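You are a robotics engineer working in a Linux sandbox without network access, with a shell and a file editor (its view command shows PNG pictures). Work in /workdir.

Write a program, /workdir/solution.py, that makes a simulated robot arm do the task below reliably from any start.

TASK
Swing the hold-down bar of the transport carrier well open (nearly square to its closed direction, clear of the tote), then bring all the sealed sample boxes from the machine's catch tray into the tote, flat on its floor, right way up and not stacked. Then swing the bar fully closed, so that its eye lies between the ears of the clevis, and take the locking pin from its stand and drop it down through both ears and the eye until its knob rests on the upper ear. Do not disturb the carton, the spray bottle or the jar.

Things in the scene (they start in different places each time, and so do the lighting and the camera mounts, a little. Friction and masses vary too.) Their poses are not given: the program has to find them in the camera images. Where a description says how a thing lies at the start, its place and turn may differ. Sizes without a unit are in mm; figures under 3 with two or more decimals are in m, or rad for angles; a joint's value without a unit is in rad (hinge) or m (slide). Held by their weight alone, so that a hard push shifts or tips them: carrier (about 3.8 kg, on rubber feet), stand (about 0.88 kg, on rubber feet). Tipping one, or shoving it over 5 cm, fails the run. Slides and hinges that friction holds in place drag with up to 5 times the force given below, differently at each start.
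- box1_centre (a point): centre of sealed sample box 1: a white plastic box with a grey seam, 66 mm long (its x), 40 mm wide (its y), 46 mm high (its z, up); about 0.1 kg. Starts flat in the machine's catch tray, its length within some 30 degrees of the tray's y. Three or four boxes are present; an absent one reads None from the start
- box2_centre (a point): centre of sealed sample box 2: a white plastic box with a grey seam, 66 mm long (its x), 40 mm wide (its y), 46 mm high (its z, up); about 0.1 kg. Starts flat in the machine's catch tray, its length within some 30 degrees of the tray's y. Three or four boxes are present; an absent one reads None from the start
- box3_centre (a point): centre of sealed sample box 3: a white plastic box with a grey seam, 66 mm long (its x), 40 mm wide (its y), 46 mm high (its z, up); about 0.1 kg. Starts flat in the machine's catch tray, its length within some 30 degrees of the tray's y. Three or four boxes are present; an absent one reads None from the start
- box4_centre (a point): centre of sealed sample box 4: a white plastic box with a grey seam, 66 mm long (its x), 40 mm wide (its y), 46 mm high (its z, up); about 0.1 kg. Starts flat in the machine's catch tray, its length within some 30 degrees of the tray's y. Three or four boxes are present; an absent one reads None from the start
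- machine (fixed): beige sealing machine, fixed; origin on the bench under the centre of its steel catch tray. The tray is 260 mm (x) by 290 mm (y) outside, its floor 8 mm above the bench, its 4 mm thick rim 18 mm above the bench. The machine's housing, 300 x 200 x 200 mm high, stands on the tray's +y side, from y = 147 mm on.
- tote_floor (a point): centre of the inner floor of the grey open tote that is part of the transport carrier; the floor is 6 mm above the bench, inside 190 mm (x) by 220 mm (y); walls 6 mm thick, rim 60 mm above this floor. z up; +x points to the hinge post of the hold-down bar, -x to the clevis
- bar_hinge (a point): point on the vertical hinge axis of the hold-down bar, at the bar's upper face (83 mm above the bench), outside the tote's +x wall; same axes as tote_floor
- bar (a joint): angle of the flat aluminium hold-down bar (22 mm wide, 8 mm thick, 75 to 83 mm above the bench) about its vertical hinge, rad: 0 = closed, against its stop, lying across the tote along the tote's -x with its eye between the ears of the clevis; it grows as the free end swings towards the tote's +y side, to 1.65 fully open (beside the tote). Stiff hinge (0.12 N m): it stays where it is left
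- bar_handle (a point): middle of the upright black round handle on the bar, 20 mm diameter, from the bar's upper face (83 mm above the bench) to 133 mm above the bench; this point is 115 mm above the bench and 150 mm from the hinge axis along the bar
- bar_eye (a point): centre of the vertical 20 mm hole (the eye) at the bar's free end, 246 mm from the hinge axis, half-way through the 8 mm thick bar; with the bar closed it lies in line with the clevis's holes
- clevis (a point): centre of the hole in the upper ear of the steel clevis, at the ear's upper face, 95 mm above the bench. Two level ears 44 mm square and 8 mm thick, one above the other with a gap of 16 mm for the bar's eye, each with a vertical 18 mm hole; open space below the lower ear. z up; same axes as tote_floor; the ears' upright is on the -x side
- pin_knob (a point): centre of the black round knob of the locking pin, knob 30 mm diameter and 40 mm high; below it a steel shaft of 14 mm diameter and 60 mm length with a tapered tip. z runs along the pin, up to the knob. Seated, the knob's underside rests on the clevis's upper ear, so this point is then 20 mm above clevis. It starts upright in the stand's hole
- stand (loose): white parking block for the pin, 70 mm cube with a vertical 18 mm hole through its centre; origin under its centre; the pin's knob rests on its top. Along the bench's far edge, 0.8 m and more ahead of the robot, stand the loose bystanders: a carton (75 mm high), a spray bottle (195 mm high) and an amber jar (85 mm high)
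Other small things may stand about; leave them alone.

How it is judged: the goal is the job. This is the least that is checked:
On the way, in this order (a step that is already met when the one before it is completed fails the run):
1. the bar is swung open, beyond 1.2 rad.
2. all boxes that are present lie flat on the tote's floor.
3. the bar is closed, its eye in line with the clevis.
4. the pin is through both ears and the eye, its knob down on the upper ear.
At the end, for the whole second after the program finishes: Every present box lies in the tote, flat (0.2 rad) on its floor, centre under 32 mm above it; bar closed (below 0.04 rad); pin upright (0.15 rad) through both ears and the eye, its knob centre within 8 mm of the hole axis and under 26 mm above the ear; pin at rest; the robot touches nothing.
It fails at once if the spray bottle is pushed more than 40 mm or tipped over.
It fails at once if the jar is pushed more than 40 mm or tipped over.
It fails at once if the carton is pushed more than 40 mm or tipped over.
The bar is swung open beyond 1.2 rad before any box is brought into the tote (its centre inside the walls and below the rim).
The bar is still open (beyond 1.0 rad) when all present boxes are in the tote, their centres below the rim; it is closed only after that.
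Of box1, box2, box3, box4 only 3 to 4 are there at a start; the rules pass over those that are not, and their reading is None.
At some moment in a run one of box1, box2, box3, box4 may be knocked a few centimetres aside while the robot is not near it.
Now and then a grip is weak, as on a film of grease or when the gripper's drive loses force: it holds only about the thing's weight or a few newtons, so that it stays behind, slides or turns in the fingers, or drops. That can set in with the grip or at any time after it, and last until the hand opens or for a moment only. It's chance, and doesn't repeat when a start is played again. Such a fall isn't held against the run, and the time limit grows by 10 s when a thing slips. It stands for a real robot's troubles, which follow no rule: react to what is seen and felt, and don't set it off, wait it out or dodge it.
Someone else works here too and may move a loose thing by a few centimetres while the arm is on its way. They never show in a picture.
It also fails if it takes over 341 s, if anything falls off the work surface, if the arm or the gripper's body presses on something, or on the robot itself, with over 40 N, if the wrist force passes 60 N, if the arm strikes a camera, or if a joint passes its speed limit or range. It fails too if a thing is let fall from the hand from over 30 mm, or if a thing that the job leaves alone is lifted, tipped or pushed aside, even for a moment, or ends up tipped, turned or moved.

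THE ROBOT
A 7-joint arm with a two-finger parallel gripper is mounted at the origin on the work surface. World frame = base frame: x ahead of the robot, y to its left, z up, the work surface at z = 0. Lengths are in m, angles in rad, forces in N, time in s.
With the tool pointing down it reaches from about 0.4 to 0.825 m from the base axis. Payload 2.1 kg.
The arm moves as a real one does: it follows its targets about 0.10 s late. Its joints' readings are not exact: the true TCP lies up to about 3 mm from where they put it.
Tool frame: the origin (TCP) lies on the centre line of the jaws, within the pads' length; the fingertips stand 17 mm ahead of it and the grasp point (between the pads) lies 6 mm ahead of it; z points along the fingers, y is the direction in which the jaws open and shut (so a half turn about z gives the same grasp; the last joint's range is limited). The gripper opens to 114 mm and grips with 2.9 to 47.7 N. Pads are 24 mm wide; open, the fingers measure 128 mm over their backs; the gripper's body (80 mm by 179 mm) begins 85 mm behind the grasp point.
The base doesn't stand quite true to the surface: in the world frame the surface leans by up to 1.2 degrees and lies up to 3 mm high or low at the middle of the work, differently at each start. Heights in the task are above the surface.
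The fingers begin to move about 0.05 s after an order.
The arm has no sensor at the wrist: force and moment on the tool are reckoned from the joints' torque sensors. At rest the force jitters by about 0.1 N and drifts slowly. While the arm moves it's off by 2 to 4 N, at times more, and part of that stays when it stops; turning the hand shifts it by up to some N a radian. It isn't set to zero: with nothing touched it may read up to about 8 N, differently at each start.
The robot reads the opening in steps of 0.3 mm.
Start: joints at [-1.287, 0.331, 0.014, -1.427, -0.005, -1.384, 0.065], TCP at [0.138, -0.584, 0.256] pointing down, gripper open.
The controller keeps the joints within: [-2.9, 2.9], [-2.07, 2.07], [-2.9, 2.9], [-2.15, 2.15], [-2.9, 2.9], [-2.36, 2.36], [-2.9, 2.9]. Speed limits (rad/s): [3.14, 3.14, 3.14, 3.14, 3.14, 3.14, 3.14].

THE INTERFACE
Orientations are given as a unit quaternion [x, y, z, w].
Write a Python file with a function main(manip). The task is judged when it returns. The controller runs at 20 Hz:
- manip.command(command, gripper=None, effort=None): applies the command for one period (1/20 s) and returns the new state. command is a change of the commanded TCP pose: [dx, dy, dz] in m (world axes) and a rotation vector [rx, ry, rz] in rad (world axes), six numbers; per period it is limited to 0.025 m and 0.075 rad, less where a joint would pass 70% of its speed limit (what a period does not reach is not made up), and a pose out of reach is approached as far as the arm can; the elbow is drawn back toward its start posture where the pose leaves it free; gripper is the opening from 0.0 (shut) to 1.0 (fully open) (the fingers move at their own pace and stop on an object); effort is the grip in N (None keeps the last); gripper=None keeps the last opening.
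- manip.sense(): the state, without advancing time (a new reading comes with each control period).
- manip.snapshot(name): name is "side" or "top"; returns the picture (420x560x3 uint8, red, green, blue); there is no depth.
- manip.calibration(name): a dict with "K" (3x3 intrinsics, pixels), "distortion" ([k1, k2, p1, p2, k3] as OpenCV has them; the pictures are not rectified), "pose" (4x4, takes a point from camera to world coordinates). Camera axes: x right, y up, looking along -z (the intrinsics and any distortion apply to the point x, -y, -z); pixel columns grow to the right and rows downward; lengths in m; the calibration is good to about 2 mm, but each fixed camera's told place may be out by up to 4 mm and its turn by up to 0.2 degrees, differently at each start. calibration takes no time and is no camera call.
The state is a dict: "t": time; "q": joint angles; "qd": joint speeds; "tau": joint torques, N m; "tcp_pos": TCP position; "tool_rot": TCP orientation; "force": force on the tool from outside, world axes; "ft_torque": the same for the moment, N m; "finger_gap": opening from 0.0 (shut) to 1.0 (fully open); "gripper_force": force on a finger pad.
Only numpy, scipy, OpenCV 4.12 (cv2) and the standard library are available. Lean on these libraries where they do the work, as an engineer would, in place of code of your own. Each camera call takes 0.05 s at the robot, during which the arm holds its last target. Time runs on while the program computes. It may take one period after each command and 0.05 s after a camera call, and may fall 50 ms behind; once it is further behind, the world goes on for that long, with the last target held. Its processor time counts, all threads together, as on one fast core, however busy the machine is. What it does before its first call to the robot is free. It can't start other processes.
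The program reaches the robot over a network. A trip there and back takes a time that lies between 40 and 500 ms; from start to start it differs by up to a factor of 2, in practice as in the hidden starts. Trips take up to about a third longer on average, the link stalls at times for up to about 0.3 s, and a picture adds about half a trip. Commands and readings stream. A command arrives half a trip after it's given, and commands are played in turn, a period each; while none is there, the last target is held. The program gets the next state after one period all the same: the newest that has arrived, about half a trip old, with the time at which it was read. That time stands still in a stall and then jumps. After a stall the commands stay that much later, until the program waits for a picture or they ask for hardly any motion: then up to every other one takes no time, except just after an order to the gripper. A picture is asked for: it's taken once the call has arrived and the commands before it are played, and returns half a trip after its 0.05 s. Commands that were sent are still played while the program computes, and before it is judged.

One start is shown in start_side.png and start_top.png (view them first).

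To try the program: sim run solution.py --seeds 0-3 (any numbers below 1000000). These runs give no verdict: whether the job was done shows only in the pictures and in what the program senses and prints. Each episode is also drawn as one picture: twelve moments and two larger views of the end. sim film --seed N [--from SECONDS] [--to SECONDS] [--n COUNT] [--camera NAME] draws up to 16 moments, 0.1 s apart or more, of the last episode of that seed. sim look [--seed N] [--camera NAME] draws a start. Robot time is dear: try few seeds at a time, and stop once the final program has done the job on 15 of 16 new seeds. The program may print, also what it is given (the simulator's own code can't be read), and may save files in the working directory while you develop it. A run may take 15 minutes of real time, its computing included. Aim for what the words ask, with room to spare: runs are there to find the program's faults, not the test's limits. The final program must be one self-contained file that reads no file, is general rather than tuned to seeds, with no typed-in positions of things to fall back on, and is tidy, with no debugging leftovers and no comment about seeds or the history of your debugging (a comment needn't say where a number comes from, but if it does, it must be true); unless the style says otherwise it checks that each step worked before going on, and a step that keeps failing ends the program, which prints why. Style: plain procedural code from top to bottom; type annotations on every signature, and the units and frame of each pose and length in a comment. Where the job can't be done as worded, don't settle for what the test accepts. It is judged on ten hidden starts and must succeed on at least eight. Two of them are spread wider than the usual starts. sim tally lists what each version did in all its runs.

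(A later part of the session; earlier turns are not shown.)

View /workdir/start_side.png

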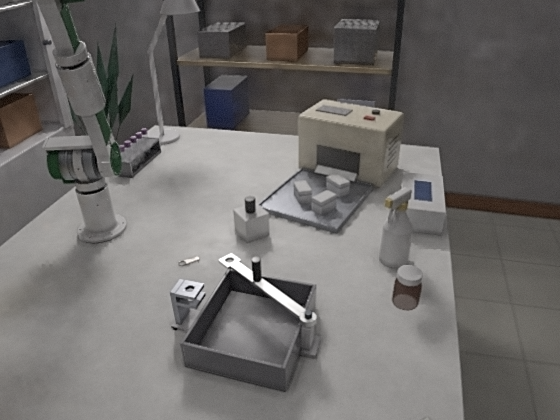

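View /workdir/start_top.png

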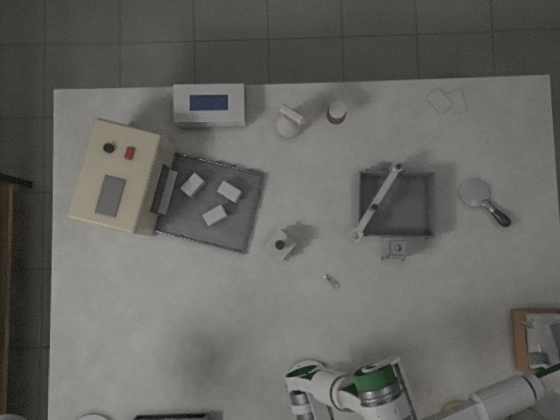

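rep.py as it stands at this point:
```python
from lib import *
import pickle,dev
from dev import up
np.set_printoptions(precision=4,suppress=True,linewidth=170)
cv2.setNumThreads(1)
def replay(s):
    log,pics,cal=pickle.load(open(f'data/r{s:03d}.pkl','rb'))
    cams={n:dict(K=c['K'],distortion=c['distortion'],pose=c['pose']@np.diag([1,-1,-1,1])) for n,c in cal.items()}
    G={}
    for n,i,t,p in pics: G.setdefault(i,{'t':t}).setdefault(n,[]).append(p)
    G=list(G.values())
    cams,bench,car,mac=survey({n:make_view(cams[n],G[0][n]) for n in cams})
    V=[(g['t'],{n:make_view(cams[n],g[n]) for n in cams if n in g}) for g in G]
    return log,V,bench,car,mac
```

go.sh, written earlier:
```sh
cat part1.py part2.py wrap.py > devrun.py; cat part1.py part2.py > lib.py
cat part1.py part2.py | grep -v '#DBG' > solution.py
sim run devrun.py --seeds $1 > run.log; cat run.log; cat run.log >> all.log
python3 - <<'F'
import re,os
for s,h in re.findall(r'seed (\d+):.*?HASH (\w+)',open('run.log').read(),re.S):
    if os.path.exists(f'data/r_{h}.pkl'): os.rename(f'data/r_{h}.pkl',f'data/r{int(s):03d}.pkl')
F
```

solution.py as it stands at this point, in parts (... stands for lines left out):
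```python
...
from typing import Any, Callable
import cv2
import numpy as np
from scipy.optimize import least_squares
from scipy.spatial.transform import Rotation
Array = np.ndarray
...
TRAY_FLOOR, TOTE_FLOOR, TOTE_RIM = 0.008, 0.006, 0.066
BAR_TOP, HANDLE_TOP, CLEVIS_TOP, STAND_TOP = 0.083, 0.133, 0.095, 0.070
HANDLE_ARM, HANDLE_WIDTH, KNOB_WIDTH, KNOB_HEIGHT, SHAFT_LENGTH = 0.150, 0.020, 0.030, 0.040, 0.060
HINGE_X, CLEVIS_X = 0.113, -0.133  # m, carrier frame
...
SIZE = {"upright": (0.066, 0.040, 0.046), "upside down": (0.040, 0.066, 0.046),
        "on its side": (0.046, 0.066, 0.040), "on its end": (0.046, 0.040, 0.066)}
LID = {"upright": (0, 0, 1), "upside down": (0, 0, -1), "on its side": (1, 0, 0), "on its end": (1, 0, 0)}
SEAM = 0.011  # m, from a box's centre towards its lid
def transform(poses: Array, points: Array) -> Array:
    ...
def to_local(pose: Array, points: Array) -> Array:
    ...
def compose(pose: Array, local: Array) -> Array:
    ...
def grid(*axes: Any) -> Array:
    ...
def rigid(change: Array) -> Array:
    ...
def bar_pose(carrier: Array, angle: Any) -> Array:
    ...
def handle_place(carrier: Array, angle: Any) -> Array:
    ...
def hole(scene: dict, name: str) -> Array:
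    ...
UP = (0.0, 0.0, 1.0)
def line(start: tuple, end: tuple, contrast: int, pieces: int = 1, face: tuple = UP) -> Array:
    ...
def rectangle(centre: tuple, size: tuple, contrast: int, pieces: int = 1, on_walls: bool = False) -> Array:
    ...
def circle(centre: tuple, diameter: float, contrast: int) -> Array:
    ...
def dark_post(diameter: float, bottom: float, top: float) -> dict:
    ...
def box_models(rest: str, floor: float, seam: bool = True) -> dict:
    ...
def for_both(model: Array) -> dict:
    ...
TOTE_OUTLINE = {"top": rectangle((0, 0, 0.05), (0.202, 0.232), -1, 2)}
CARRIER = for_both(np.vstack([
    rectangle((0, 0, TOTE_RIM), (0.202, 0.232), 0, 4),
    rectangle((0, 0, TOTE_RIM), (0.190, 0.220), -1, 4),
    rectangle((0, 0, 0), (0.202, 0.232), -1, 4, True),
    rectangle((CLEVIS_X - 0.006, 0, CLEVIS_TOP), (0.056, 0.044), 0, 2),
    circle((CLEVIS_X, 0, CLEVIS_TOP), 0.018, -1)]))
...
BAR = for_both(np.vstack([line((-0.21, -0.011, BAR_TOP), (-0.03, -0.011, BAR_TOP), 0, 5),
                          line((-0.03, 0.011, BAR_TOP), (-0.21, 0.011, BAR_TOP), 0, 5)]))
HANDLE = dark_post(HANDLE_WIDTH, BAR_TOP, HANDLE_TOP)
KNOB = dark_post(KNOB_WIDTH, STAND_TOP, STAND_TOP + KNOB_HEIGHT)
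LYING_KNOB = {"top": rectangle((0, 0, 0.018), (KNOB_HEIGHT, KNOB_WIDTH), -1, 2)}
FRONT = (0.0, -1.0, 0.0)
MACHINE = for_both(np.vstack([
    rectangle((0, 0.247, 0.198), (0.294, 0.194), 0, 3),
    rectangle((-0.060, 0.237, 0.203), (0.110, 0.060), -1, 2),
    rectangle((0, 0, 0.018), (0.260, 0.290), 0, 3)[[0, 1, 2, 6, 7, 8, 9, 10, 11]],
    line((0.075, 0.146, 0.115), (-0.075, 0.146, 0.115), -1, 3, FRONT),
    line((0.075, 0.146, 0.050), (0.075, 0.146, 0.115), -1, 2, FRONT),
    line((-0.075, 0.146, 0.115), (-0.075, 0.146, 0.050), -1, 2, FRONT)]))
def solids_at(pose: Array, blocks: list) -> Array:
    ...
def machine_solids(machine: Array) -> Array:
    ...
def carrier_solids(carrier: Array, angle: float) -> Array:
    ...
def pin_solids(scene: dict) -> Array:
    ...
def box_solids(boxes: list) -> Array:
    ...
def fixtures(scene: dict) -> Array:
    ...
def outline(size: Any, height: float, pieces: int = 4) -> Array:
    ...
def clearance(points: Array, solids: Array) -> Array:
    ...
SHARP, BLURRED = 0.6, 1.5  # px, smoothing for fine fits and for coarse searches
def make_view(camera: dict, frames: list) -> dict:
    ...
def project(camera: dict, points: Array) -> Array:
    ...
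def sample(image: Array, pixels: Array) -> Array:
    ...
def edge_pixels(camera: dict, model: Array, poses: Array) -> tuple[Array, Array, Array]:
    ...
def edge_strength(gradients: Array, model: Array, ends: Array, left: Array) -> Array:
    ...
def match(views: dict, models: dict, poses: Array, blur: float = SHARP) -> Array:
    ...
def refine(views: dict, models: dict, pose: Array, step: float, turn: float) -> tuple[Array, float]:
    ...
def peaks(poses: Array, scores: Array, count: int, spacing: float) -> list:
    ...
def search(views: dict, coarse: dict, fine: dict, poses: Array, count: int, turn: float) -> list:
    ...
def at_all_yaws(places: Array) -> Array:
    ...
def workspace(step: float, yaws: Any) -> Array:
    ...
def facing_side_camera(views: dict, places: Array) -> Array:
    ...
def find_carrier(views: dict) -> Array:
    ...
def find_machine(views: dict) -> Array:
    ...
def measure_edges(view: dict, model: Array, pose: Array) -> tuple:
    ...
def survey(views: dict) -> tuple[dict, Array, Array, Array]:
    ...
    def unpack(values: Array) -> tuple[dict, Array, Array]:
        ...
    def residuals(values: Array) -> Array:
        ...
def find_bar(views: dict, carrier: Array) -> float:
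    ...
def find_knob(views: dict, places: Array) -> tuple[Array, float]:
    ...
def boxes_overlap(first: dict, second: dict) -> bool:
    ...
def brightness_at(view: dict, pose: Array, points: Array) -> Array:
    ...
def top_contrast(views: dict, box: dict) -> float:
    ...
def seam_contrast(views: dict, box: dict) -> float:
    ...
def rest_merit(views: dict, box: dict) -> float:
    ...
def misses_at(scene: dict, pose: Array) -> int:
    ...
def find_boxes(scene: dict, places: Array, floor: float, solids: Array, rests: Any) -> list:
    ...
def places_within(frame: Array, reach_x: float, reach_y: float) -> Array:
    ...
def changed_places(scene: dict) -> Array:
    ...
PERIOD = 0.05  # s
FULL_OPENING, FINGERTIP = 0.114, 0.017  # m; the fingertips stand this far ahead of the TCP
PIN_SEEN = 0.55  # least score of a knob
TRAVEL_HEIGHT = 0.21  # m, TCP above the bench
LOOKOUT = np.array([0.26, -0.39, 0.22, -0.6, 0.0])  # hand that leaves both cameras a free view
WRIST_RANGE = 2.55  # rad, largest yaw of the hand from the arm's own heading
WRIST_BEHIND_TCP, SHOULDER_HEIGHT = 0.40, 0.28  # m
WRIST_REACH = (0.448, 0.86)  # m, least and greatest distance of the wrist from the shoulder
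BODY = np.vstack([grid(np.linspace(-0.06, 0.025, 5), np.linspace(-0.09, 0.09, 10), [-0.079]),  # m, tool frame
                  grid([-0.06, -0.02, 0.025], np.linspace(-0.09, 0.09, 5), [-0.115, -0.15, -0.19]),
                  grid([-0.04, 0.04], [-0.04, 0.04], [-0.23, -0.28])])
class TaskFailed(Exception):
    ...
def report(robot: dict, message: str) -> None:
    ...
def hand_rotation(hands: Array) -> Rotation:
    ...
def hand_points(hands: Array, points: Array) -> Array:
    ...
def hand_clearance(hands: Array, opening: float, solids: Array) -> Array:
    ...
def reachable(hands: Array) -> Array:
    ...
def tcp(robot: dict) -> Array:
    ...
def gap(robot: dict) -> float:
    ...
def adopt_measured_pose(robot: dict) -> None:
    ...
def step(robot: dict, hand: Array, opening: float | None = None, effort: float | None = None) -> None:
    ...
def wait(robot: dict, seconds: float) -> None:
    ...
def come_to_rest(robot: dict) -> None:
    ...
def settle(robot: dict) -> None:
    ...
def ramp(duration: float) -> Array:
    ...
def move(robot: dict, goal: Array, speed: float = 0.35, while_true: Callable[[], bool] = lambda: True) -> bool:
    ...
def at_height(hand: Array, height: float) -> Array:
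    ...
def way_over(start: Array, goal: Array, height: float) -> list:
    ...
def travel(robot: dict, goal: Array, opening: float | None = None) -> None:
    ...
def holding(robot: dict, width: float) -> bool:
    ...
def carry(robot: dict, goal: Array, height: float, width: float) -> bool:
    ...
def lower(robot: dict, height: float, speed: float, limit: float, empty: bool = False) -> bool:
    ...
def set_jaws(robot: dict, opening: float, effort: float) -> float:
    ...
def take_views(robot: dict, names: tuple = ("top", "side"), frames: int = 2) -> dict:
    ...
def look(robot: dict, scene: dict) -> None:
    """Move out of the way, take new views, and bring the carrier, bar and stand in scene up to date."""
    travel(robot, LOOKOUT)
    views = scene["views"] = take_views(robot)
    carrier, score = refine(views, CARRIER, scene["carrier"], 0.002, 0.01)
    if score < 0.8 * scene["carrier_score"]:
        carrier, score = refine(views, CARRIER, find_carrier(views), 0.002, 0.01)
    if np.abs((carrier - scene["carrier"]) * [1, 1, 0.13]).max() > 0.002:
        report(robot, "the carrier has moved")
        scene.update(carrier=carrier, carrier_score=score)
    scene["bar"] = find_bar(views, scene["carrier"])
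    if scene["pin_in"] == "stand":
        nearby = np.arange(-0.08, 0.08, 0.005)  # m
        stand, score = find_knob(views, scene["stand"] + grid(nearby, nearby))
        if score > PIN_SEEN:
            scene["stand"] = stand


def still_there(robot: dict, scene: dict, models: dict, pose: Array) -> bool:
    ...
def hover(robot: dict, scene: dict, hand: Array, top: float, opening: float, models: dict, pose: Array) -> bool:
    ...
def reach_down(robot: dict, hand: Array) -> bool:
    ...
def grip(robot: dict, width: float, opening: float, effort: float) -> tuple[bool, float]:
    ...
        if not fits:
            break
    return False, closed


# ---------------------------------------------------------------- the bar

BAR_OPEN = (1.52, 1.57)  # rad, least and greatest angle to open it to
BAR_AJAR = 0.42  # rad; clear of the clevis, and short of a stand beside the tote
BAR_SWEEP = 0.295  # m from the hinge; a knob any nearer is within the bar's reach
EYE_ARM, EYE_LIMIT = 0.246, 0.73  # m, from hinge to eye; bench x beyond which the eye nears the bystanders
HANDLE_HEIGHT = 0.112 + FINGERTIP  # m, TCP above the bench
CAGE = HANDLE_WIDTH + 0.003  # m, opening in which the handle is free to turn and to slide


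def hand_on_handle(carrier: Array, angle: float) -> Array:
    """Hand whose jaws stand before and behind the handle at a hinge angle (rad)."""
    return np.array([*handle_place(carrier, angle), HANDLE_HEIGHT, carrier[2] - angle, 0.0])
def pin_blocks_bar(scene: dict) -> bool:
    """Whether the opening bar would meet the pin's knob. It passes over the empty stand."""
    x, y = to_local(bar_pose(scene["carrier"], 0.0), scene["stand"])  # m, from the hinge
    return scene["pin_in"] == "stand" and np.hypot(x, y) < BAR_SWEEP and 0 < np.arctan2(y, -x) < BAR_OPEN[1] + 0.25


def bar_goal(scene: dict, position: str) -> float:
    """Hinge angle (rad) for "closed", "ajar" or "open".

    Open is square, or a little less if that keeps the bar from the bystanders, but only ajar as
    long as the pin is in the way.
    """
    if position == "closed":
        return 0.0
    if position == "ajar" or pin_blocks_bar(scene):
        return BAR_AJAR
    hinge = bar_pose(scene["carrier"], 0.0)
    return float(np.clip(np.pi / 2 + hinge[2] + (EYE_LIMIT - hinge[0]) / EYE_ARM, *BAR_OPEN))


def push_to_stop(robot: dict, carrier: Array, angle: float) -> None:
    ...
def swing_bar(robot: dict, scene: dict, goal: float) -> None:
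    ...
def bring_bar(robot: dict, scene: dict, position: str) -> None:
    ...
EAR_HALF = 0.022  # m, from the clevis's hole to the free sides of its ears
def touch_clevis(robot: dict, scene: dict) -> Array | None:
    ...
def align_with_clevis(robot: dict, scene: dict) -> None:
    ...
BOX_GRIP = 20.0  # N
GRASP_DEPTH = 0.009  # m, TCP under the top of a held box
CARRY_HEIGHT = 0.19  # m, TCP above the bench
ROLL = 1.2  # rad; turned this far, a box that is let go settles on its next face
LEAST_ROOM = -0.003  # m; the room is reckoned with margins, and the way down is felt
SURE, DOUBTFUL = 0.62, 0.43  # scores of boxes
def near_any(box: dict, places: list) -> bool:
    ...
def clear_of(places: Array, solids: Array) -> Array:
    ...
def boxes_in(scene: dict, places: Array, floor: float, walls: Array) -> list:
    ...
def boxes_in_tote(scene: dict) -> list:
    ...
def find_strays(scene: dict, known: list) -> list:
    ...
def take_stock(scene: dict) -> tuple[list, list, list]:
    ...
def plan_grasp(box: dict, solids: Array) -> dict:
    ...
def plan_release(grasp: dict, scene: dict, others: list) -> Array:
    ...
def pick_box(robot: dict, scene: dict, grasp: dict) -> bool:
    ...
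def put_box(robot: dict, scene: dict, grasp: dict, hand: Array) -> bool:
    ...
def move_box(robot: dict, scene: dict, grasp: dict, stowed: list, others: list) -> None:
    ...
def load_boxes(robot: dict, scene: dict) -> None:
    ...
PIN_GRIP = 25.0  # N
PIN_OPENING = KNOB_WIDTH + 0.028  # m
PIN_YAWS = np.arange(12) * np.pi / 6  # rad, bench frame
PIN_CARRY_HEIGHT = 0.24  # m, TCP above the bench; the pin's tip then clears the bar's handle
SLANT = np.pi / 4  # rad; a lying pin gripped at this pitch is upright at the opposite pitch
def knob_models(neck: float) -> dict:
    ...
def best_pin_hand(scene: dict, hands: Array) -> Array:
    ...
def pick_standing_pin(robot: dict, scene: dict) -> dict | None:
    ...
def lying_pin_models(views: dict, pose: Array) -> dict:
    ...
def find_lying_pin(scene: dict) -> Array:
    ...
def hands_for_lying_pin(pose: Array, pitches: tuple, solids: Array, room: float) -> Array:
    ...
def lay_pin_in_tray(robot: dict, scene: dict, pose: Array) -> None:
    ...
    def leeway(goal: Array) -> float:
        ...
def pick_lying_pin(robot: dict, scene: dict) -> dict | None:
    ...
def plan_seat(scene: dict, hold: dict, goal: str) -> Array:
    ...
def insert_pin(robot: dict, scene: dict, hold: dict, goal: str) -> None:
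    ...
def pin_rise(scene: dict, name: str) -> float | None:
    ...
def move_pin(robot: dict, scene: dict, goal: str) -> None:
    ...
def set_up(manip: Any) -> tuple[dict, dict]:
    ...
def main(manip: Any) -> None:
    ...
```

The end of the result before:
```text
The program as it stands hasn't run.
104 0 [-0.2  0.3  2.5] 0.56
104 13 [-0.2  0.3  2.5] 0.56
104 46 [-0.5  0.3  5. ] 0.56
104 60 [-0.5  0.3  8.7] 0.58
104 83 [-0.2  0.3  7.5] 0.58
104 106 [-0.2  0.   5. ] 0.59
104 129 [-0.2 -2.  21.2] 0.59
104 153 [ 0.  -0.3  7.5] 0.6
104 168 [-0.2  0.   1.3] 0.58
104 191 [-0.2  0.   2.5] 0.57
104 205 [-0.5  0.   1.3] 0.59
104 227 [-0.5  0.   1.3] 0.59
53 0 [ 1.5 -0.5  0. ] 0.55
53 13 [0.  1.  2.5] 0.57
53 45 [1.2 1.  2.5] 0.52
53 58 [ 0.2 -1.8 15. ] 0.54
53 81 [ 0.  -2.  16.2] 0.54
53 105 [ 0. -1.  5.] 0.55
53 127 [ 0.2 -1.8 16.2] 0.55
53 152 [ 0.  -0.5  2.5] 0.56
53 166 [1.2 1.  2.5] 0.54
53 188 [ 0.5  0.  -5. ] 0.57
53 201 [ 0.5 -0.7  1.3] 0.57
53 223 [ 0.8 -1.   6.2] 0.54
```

```bash
cd /workdir && python3 - <<'F'
from rep import *
for s in (104,53,5,22):
    log,V,bench,car,mac=replay(s)
    T=[(t,v) for t,v in V if 'top' in v]
    if s in(5,22): car=refine(T[3][1],CARRIER,find_carrier(T[3][1]),.002,.01)[0]; T=T[3:]
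    print(s,[round(float(refine(v,CARRIER,car,.002,.01)[1]-match(v,CARRIER,car[None])[0]),3) for t,v in T])
    v=T[4][1]
    print('  shifted',np.round(refine(v,CARRIER,car,.002,.01)[1]-match(v,CARRIER,car+np.array([[.002,0,0],[-.002,0,0],[0,.002,0],[0,-.002,0],[.004,0,0],[0,.004,0],[0,-.004,0],[0,0,.03],[0,0,-.03]])),3))
F
```

```text
104 [0.001, 0.001, 0.003, 0.004, 0.004, 0.005, 0.012, 0.002, 0.002, 0.001, 0.003, 0.002]
  shifted [0.023 0.016 0.025 0.013 0.068 0.082 0.036 0.026 0.051]
53 [0.007, 0.003, 0.006, 0.005, 0.001, 0.002, 0.003, 0.001, 0.011, 0.003, 0.007, 0.009]
  shifted [0.002 0.025 0.015 0.009 0.05  0.075 0.03  0.031 0.041]
5 [0.0, 0.0, 0.001, 0.001, 0.005]
  shifted [0.008 0.023 0.033 0.031 0.042 0.112 0.078 0.033 0.065]
22 [0.0, 0.0, 0.0, 0.001, 0.004, 0.005, 0.004, 0.003]
  shifted [0.014 0.038 0.045 0.02  0.054 0.122 0.081 0.071 0.07 ]
```

```bash
cd /workdir && python3 - <<'F'
def sub(path, pairs):
    s=open(path).read()
    for a,b in pairs:
        assert s.count(a)==1,(a,s.count(a))
        s=s.replace(a,b)
    open(path,'w').write(s)
sub('part2.py',[('''    if np.abs((carrier - scene["carrier"]) * [1, 1, 0.13]).max() > 0.002:
''','''    if score > match(views, CARRIER, scene["carrier"][None])[0] + 0.02:
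'''),
('''BAR_OPEN = (1.52, 1.57)  # rad, least and greatest angle to open it to
''','''BAR_SQUARE, BAR_CLEAR, BAR_LEAST = 1.57, 1.52, 1.36  # rad: square, just clear of the tote, least opening
'''),
('''EYE_ARM, EYE_LIMIT = 0.246, 0.73  # m, from hinge to eye; bench x beyond which the eye nears the bystanders
''','''EYE_ARM = 0.246  # m, from hinge to eye
EYE_LIMITS = np.array([0.73, 0.755])  # m, bench x at which the eye nears, and might touch, the bystanders
'''),
('< BAR_OPEN[1] + 0.25','< BAR_SQUARE + 0.25'),
('''    return float(np.clip(np.pi / 2 + hinge[2] + (EYE_LIMIT - hinge[0]) / EYE_ARM, *BAR_OPEN))
''','''    nearing, touching = np.pi / 2 + hinge[2] + (EYE_LIMITS - hinge[0]) / EYE_ARM  # rad
    return float(min(BAR_SQUARE, max(nearing, BAR_CLEAR), max(touching, BAR_LEAST)))
''')])
F
cat part1.py part2.py | grep -v '#DBG' > solution.py; grep -n 'BAR_OPEN\|DBG' solution.py; awk 'length>120{print FNR": "length}' solution.py; python3 - <<'F'
import ast,re
src=open('/workdir/solution.py').read(); t=ast.parse(src)
names=[n.name for n in t.body if isinstance(n,(ast.FunctionDef,ast.ClassDef))]+[x.id for n in t.body if isinstance(n,ast.Assign) for g in n.targets for x in ast.walk(g) if isinstance(x,ast.Name)]
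print('unused',[n for n in names if len(re.findall(r'\b'+n+r'\b',src))<2])
for f in ast.walk(t):
    if isinstance(f,ast.FunctionDef):
        if f.returns is None or any(a.annotation is None for a in f.args.args): print('unannotated',f.name)
        st={x.id for x in ast.walk(f) if isinstance(x,ast.Name) and isinstance(x.ctx,ast.Store)}|{a.arg for a in f.args.args}; ld={x.id for x in ast.walk(f) if isinstance(x,ast.Name) and isinstance(x.ctx,ast.Load)}
        if st-ld-{'_'}: print(f.name,st-ld)
F
md5sum solution.py; sim run solution.py --seeds 200-205 2>&1 | tee final3.log
```

```text
unused ['main']
49157d14bef290eb048bf0194cf971d3  solution.py
seed 200: ran (168.13 s, 3.38 s of it while the program computed)
  peaks (forces smoothed over 0.04 s; joint_speed as a share of its limit): {'wrist_N': 23.16, 'joint_speed': 0.47}
  printed:
    [ 18.8 s] the bar stands at 1.54 rad
    [ 29.2 s] felt the clevis [ 1.8 -0.1] mm from where it was seen
    [ 29.2 s] boxes: 0 stowed, 4 to move, 0 doubtful
    [ 52.5 s] boxes: 1 stowed, 3 to move, 0 doubtful
    [ 78.6 s] boxes: 2 stowed, 2 to move, 0 doubtful
    [103.0 s] boxes: 3 stowed, 1 to move, 0 doubtful
    [127.1 s] boxes: 4 stowed, 0 to move, 0 doubtful
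    [144.9 s] the bar stands at -0.00 rad
    [166.7 s] the pin is in the clevis
    [166.7 s] done
seed 201: ran (186.62 s, 6.77 s of it while the program computed)
  peaks (forces smoothed over 0.04 s; joint_speed as a share of its limit): {'wrist_N': 16.41, 'joint_speed': 0.49}; upsets: ['box3 knocked at 10.1 s']
  printed:
    [ 17.1 s] the bar stands at 1.57 rad
    [ 27.5 s] felt the clevis [-2.2 -1.9] mm from where it was seen
    [ 27.5 s] boxes: 0 stowed, 4 to move, 0 doubtful
    [ 50.1 s] boxes: 1 stowed, 3 to move, 0 doubtful
    [ 60.7 s] the box slipped out of the jaws
    [ 66.5 s] boxes: 1 stowed, 3 to move, 0 doubtful
    [ 95.5 s] boxes: 2 stowed, 2 to move, 0 doubtful
    [104.9 s] no good grip: 7 N at 40 mm
    [121.5 s] boxes: 3 stowed, 1 to move, 0 doubtful
    [145.8 s] boxes: 4 stowed, 0 to move, 0 doubtful
    [163.5 s] the bar stands at -0.00 rad
    [185.2 s] the pin is in the clevis
    [185.2 s] done
seed 202: ran (205.47 s, 7.84 s of it while the program computed)
  peaks (forces smoothed over 0.04 s; joint_speed as a share of its limit): {'wrist_N': 16.35, 'joint_speed': 0.44}; upsets: ['box1 knocked at 35.4 s']
  printed:
    [ 16.1 s] the bar stands at 1.57 rad
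    [ 25.6 s] felt the clevis [-1.9 -1.3] mm from where it was seen
    [ 25.6 s] boxes: 0 stowed, 4 to move, 0 doubtful
    [ 48.7 s] boxes: 1 stowed, 3 to move, 0 doubtful
    [ 71.8 s] boxes: 2 stowed, 2 to move, 0 doubtful
    [ 96.7 s] boxes: 3 stowed, 1 to move, 0 doubtful
    [105.5 s] a finger met something on the way down
    [111.6 s] boxes: 3 stowed, 1 to move, 0 doubtful
    [121.7 s] no good grip: 18 N at 48 mm
    [128.3 s] boxes: 3 stowed, 0 to move, 1 doubtful
    [138.1 s] no good grip: 19 N at 45 mm
    [144.2 s] boxes: 3 stowed, 0 to move, 1 doubtful
    [153.7 s] no good grip: 19 N at 46 mm
    [159.8 s] boxes: 3 stowed, 0 to move, 1 doubtful
    [169.1 s] no good grip: 18 N at 47 mm
    [175.2 s] boxes: 3 stowed, 0 to move, 1 doubtful
    [184.4 s] a finger met something on the way down
    [190.0 s] boxes: 3 stowed, 0 to move, 1 doubtful
    [198.6 s] a finger met something on the way down
    [203.7 s] boxes: 3 stowed, 1 to move, 0 doubtful
    Gave up: the gripper cannot get at any of the remaining boxes.
seed 203: ran (227.27 s, 2.87 s of it while the program computed)
  peaks (forces smoothed over 0.04 s; joint_speed as a share of its limit): {'wrist_N': 22.63, 'joint_speed': 0.51}; upsets: ['carrier was moved 23 mm at 6.5 s', 'box4 knocked at 13.8 s']
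  printed:
    [ 14.3 s] the carrier has moved
    [ 14.3 s] the bar stands at 0.35 rad
    [ 23.9 s] felt the clevis [ 3.6 -4.8] mm from where it was seen
    [ 46.5 s] the pin is in the clevis
    [ 60.5 s] the bar stands at 1.56 rad
    [ 60.5 s] boxes: 0 stowed, 4 to move, 0 doubtful
    [ 83.1 s] boxes: 1 stowed, 3 to move, 0 doubtful
    [107.1 s] boxes: 2 stowed, 2 to move, 0 doubtful
    [131.9 s] boxes: 3 stowed, 1 to move, 0 doubtful
    [155.6 s] boxes: 4 stowed, 0 to move, 0 doubtful
    [169.4 s] the bar stands at 0.42 rad
    [191.0 s] the pin is in the stand
    [204.8 s] the bar stands at 0.01 rad
    [225.8 s] the pin is in the clevis
    [225.8 s] done
seed 204: ran (136.33 s, 2.54 s of it while the program computed)
  peaks (forces smoothed over 0.04 s; joint_speed as a share of its limit): {'wrist_N': 17.56, 'joint_speed': 0.55}; upsets: ['box2 knocked at 22.4 s']
  printed:
    [ 16.3 s] the bar stands at 1.56 rad
    [ 26.5 s] felt the clevis [-0.8  1.4] mm from where it was seen
    [ 26.5 s] boxes: 0 stowed, 3 to move, 0 doubtful
    [ 49.2 s] boxes: 1 stowed, 2 to move, 0 doubtful
    [ 72.3 s] boxes: 2 stowed, 1 to move, 0 doubtful
    [ 96.1 s] boxes: 3 stowed, 0 to move, 0 doubtful
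    [112.9 s] the bar stands at 0.00 rad
    [134.9 s] the pin is in the clevis
    [134.9 s] done
seed 205: ran (176.35 s, 2.85 s of it while the program computed)
  peaks (forces smoothed over 0.04 s; joint_speed as a share of its limit): {'wrist_N': 20.1, 'joint_speed': 0.52}; upsets: ['carrier was moved 21 mm at 5.2 s', 'box1 knocked at 12.6 s']
  printed:
    [  5.6 s] what the hand came for is no longer where it was seen
    [  9.2 s] the carrier has moved
    [  9.2 s] the bar stands at 0.29 rad
    [ 25.4 s] the bar stands at 1.57 rad
    [ 36.1 s] felt the clevis [ 0.9 -1.5] mm from where it was seen
    [ 36.1 s] boxes: 0 stowed, 4 to move, 0 doubtful
    [ 59.4 s] boxes: 1 stowed, 3 to move, 0 doubtful
    [ 83.5 s] boxes: 2 stowed, 2 to move, 0 doubtful
    [109.0 s] boxes: 3 stowed, 1 to move, 0 doubtful
    [133.7 s] boxes: 4 stowed, 0 to move, 0 doubtful
    [151.9 s] the bar stands at -0.00 rad
    [174.8 s] the pin is in the clevis
    [174.8 s] done
seed 200 drawn, picture: /workdir/pics/film_145_200.png
seed 201 drawn, picture: /workdir/pics/film_145_201.png
seed 202 drawn, picture: /workdir/pics/film_145_202.png
seed 203 drawn, picture: /workdir/pics/film_145_203.png
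seed 204 drawn, picture: /workdir/pics/film_145_204.png
seed 205 drawn, picture: /workdir/pics/film_145_205.png
6 run
```

View /workdir/pics/film_145_202.png

View /workdir/pics/film_145_203.png

```bash
cd /workdir && bash go.sh 202 | cut -c1-200
```

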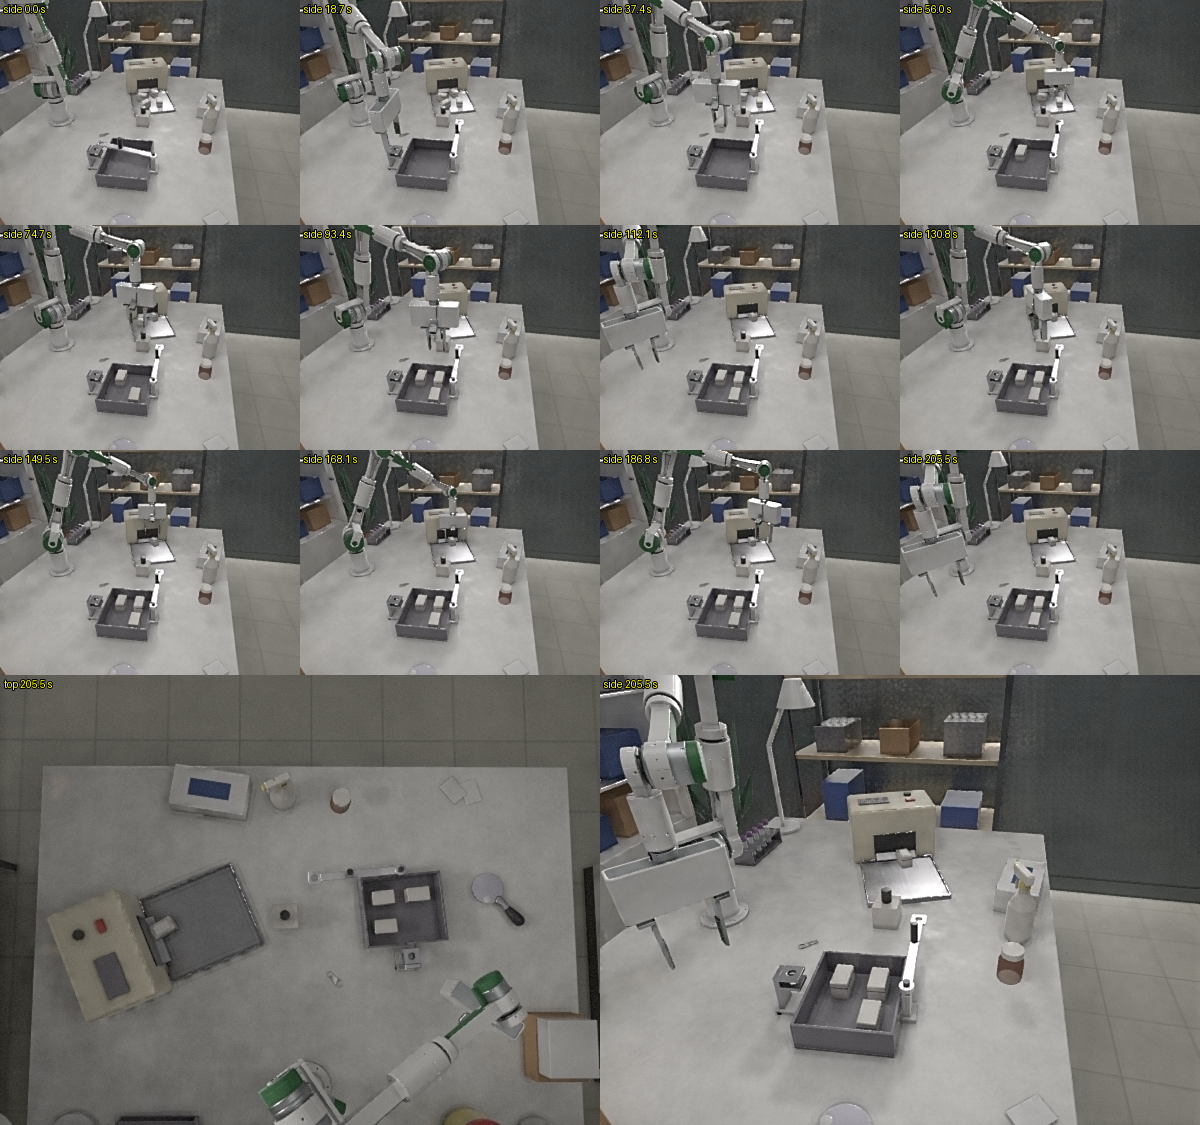

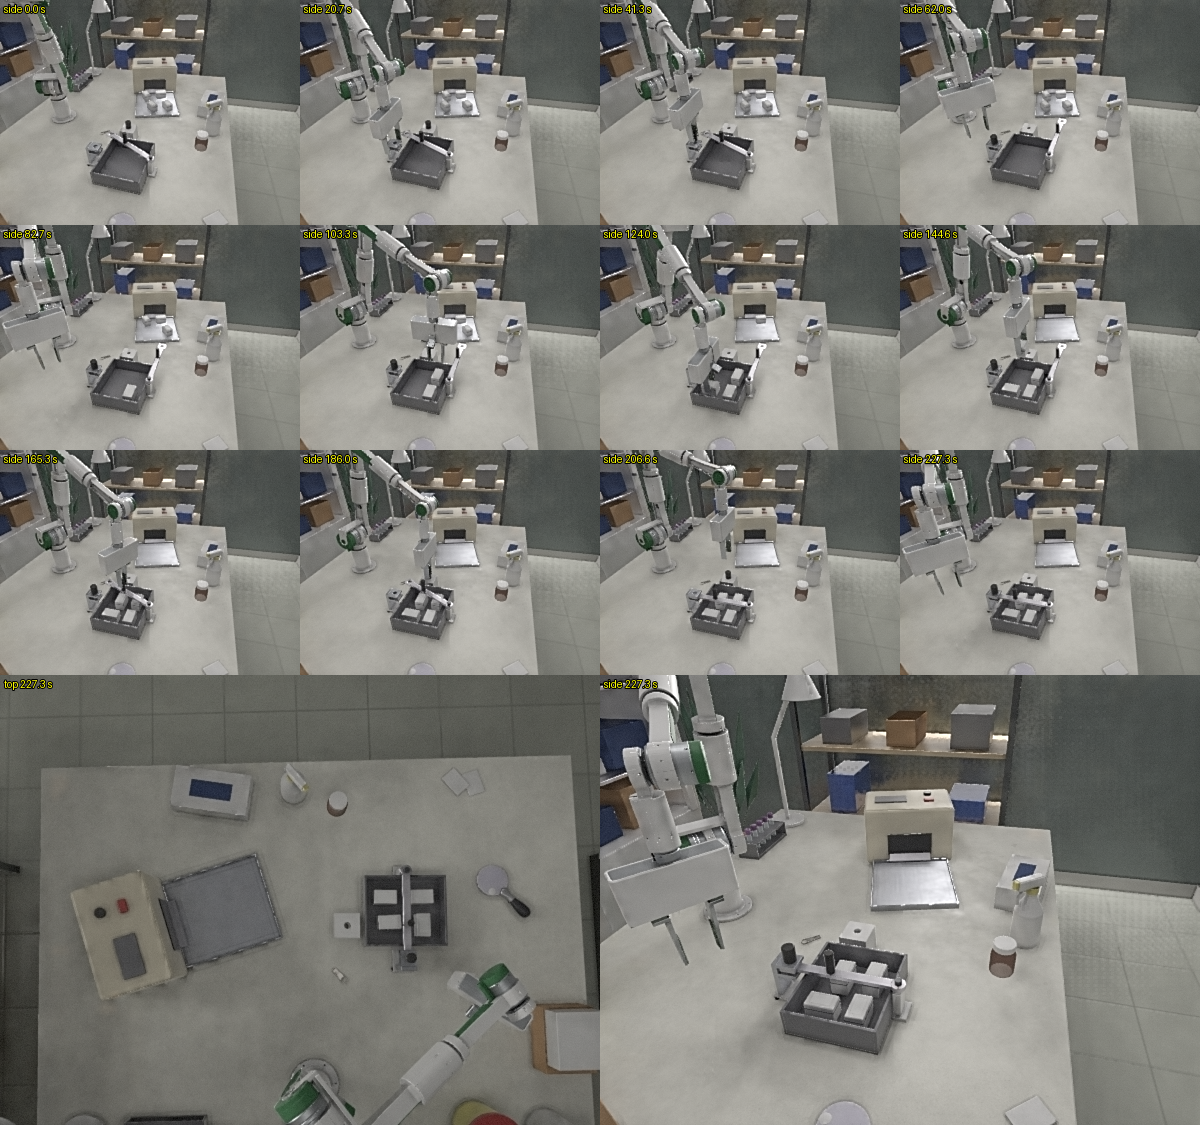

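```text
seed 202: ran (261.12 s, 6.12 s of it while the program computed)
  peaks (forces smoothed over 0.04 s; joint_speed as a share of its limit): {'wrist_N': 17.35, 'joint_speed': 0.44}; upsets: ['box1 knocked at 35.4 s']
  printed:
    HASH 44b3ff5e
       still 0.65 0.65
    [ 16.1 s] the bar stands at 1.57 rad
       still 0.65 0.64
       touch 0.05427299630086314 2.980890810722485 [-0.00114415  0.00550762 -0.00045817]
       touch 0.06403639246080677 2.9960209876298904 [ 0.00607967  0.00071384 -0.00023289]
    [ 25.6 s] felt the clevis [-1.9 -1.3] mm from where it was seen
       found [(0.26, 'ight'), (0.26, 'ight'), (0.24, 'ight'), (0.22, 'ight'), (0.21, 'ight'), (0.19, 'ight')]
       found [(0.84, 'ight'), (0.83, 'ight'), (0.8, 'ight'), (0.78, 'ight')]
    [ 25.6 s] boxes: 0 stowed, 4 to move, 0 doubtful
       grasp upright [ 0.456  0.231  0.045  0.977 -0.   ] 0.04 0.066 0.013 0.0
       release [-0.042  0.052] [ 0.463 -0.228  0.043  1.674 -0.   ] 0.01900000000000002
       still 0.59 0.59
       grip 0.04020221948212084 19.999128878116608 [-0.7 -0.4 -0.3]
       still 0.65 0.64
       set down at -0.6865462532133702 0.04020221948212084
       found [(0.92, 'ight'), (0.27, 'ight'), (0.24, 'ight'), (0.24, 'ight'), (0.23, 'ight')]
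       found [(0.83, 'ight'), (0.82, 'ight'), (0.64, 'ight'), (0.34, 'ight')]
    [ 48.7 s] boxes: 1 stowed, 3 to move, 0 doubtful
       grasp upright [ 0.538  0.274  0.045 -1.309 -0.   ] 0.04 0.066 0.013 0.0
       release [ 0.042 -0.052] [ 0.557 -0.323  0.043 -1.468 -0.   ] 0.019000000000000024
       still 0.57 0.55
       grip 0.04020221948212084 19.993353188037872 [0.8 0.4 0.6]
       still 0.65 0.62
       set down at -0.022635505464684014 0.04020221948212084
       found [(0.93, 'ight'), (0.93, 'ight')]
       found [(0.82, 'ight'), (0.65, 'ight'), (0.34, 'ight')]
    [ 71.5 s] boxes: 2 stowed, 2 to move, 0 doubtful
       grasp upright [ 0.411  0.321  0.045  3.062 -0.   ] 0.04 0.066 0.013 0.0
       release [0.042 0.052] [ 0.547 -0.219  0.043  1.674 -0.   ] 0.019000000000000013
       still 0.55 0.54
       grip 0.04020221948212084 19.932896196842194 [-0.2 -0.4 -0.4]
       still 0.66 0.66
       set down at -1.1513138884708327 0.04020221948212084
       found [(0.94, 'ight'), (0.93, 'ight'), (0.93, 'ight')]
       found [(0.65, 'ight'), (0.41, 'ight'), (0.34, 'ight')]
    [ 96.2 s] boxes: 3 stowed, 1 to move, 0 doubtful
       grasp upright [0.479 0.401 0.045 2.58  0.3  ] 0.04 0.052000000000000005 0.001 0.0
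       release [-0.042 -0.052] [ 0.472 -0.32   0.043 -1.468  0.3  ] 0.008020174632795949
       still 0.47 0.42
    [105.0 s] a finger met something on the way down
       found [(0.95, 'ight'), (0.93, 'ight'), (0.93, 'ight')]
       found [(0.73, 'ight'), (0.43, 'ight'), (0.36, 'ight')]
    [111.2 s] boxes: 3 stowed, 1 to move, 0 doubtful
       grasp upright [0.476 0.401 0.045 2.58  0.3  ] 0.04 0.052000000000000005 0.0002 0.0
       release [-0.042 -0.052] [ 0.472 -0.32   0.043 -1.468  0.3  ] 0.008020174632795949
       still 0.54 0.47
       grip 0.04738118724678528 18.26103220726509 [-0.1 -0.1 -0. ]
    [121.2 s] no good grip: 18 N at 47 mm
       found [(0.95, 'ight'), (0.93, 'ight'), (0.93, 'ight')]
       found [(0.45, 'ight'), (0.43, 'ight')]
    [127.9 s] boxes: 3 stowed, 0 to move, 1 doubtful
       grasp upright [ 0.484  0.409  0.045  1.923 -0.   ] 0.066 0.092 0.013 0.0
       release [-0.042 -0.044] [ 0.473 -0.323  0.043  0.103 -0.   ] 0.01591403428366104
       still 0.51 0.50
       grip 0.05053993306323763 15.56646881159395 [-0.9 -1.  -0.4]
    [137.2 s] no good grip: 16 N at 51 mm
       found [(0.95, 'ight'), (0.93, 'ight'), (0.93, 'ight')]
       found [(0.7, 'ight'), (0.41, 'ight'), (0.29, 'ight')]
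    [143.3 s] boxes: 3 stowed, 1 to move, 0 doubtful
       grasp upright [0.488 0.405 0.045 2.58  0.3  ] 0.04 0.066 0.0017 0.0
       release [-0.042 -0.052] [ 0.472 -0.32   0.043 -1.468  0.3  ] 0.008020174632795963
       still 0.52 0.46
       grip 0.04651971111502555 18.434278238073603 [0.7 0.5 0.7]
    [153.0 s] no good grip: 18 N at 47 mm
       found [(0.94, 'ight'), (0.93, 'ight'), (0.93, 'ight')]
       found [(0.67, 'ight'), (0.41, 'ight'), (0.3, 'ight')]
    [159.8 s] boxes: 3 stowed, 1 to move, 0 doubtful
       grasp upright [0.489 0.408 0.045 2.58  0.3  ] 0.04 0.057999999999999996 0.0008 0.0
       release [-0.042 -0.052] [ 0.472 -0.32   0.043 -1.468  0.3  ] 0.008020174632795949
       still 0.48 0.46
       grip 0.04479675885150608 18.765075748780973 [0.7 0.6 0.8]
    [169.7 s] no good grip: 19 N at 45 mm
       found [(0.94, 'ight'), (0.93, 'ight'), (0.93, 'ight')]
       found [(0.44, 'ight'), (0.39, 'ight')]
    [176.5 s] boxes: 3 stowed, 0 to move, 1 doubtful
       grasp upright [0.5   0.417 0.045 2.266 0.15 ] 0.066 0.084 0.009 0.0
       release [-0.042 -0.043] [ 0.473 -0.323  0.043  0.103  0.15 ] 0.013146627208531426
       still 0.48 0.44
       grip 0.04249948916681346 18.73058222536997 [-0.7 -1.6 -0.3]
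    [186.9 s] no good grip: 19 N at 42 mm
       found [(0.94, 'ight'), (0.93, 'ight'), (0.93, 'ight')]
       found [(0.72, 'ight'), (0.37, 'ight'), (0.35, 'ight'), (0.32, 'ight')]
    [193.6 s] boxes: 3 stowed, 1 to move, 0 doubtful
       grasp upright [0.494 0.418 0.045 2.354 0.3  ] 0.04 0.066 0.013 0.0
       release [-0.034 -0.026] [ 0.48  -0.311  0.043  1.674  0.3  ] 0.012816720048254189
       still 0.47 0.44
       grip 0.04020221948212084 19.96102273464203 [-0.2 -0.1 -0.1]
       still 0.66 0.57
       set down at -1.0971004559147124 0.04020221948212084
       found [(0.94, 'ight'), (0.93, 'ight'), (0.89, 'ight'), (0.86, 'ight')]
       found [(0.36, 'ight'), (0.35, 'ight'), (0.32, 'ight'), (0.28, 'ight')]
    [221.9 s] boxes: 4 stowed, 0 to move, 0 doubtful
       still 0.67 0.67
       stop at -0.07200000000000008 [1.4 1.5 1.9 1.9 2.  2.  2.  2.  2.  2.  2.  2.  2.  2.6 3.3 3.9 4.6 5.3]
    [238.2 s] the bar stands at -0.00 rad
       seated stand [0.81 0.77 0.72 0.63 0.56 0.53 0.51 0.51 0.5  0.45 0.43 0.43 0.43]
       still 0.78 0.68
       grip 0.029577347190417474 24.999814331531525 [-0.4  0.2 -0.2]
       still 0.65 0.65
       lateral [-0.1  0.2 -0.8]
       seated clevis [0.73 0.68 0.57 0.54 0.52 0.48 0.45 0.43 0.4  0.36 0.3  0.24 0.2 ]
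    [259.6 s] the pin is in the clevis
    [259.6 s] done
seed 202 drawn, picture: /workdir/pics/film_146_202.png
1 run
```

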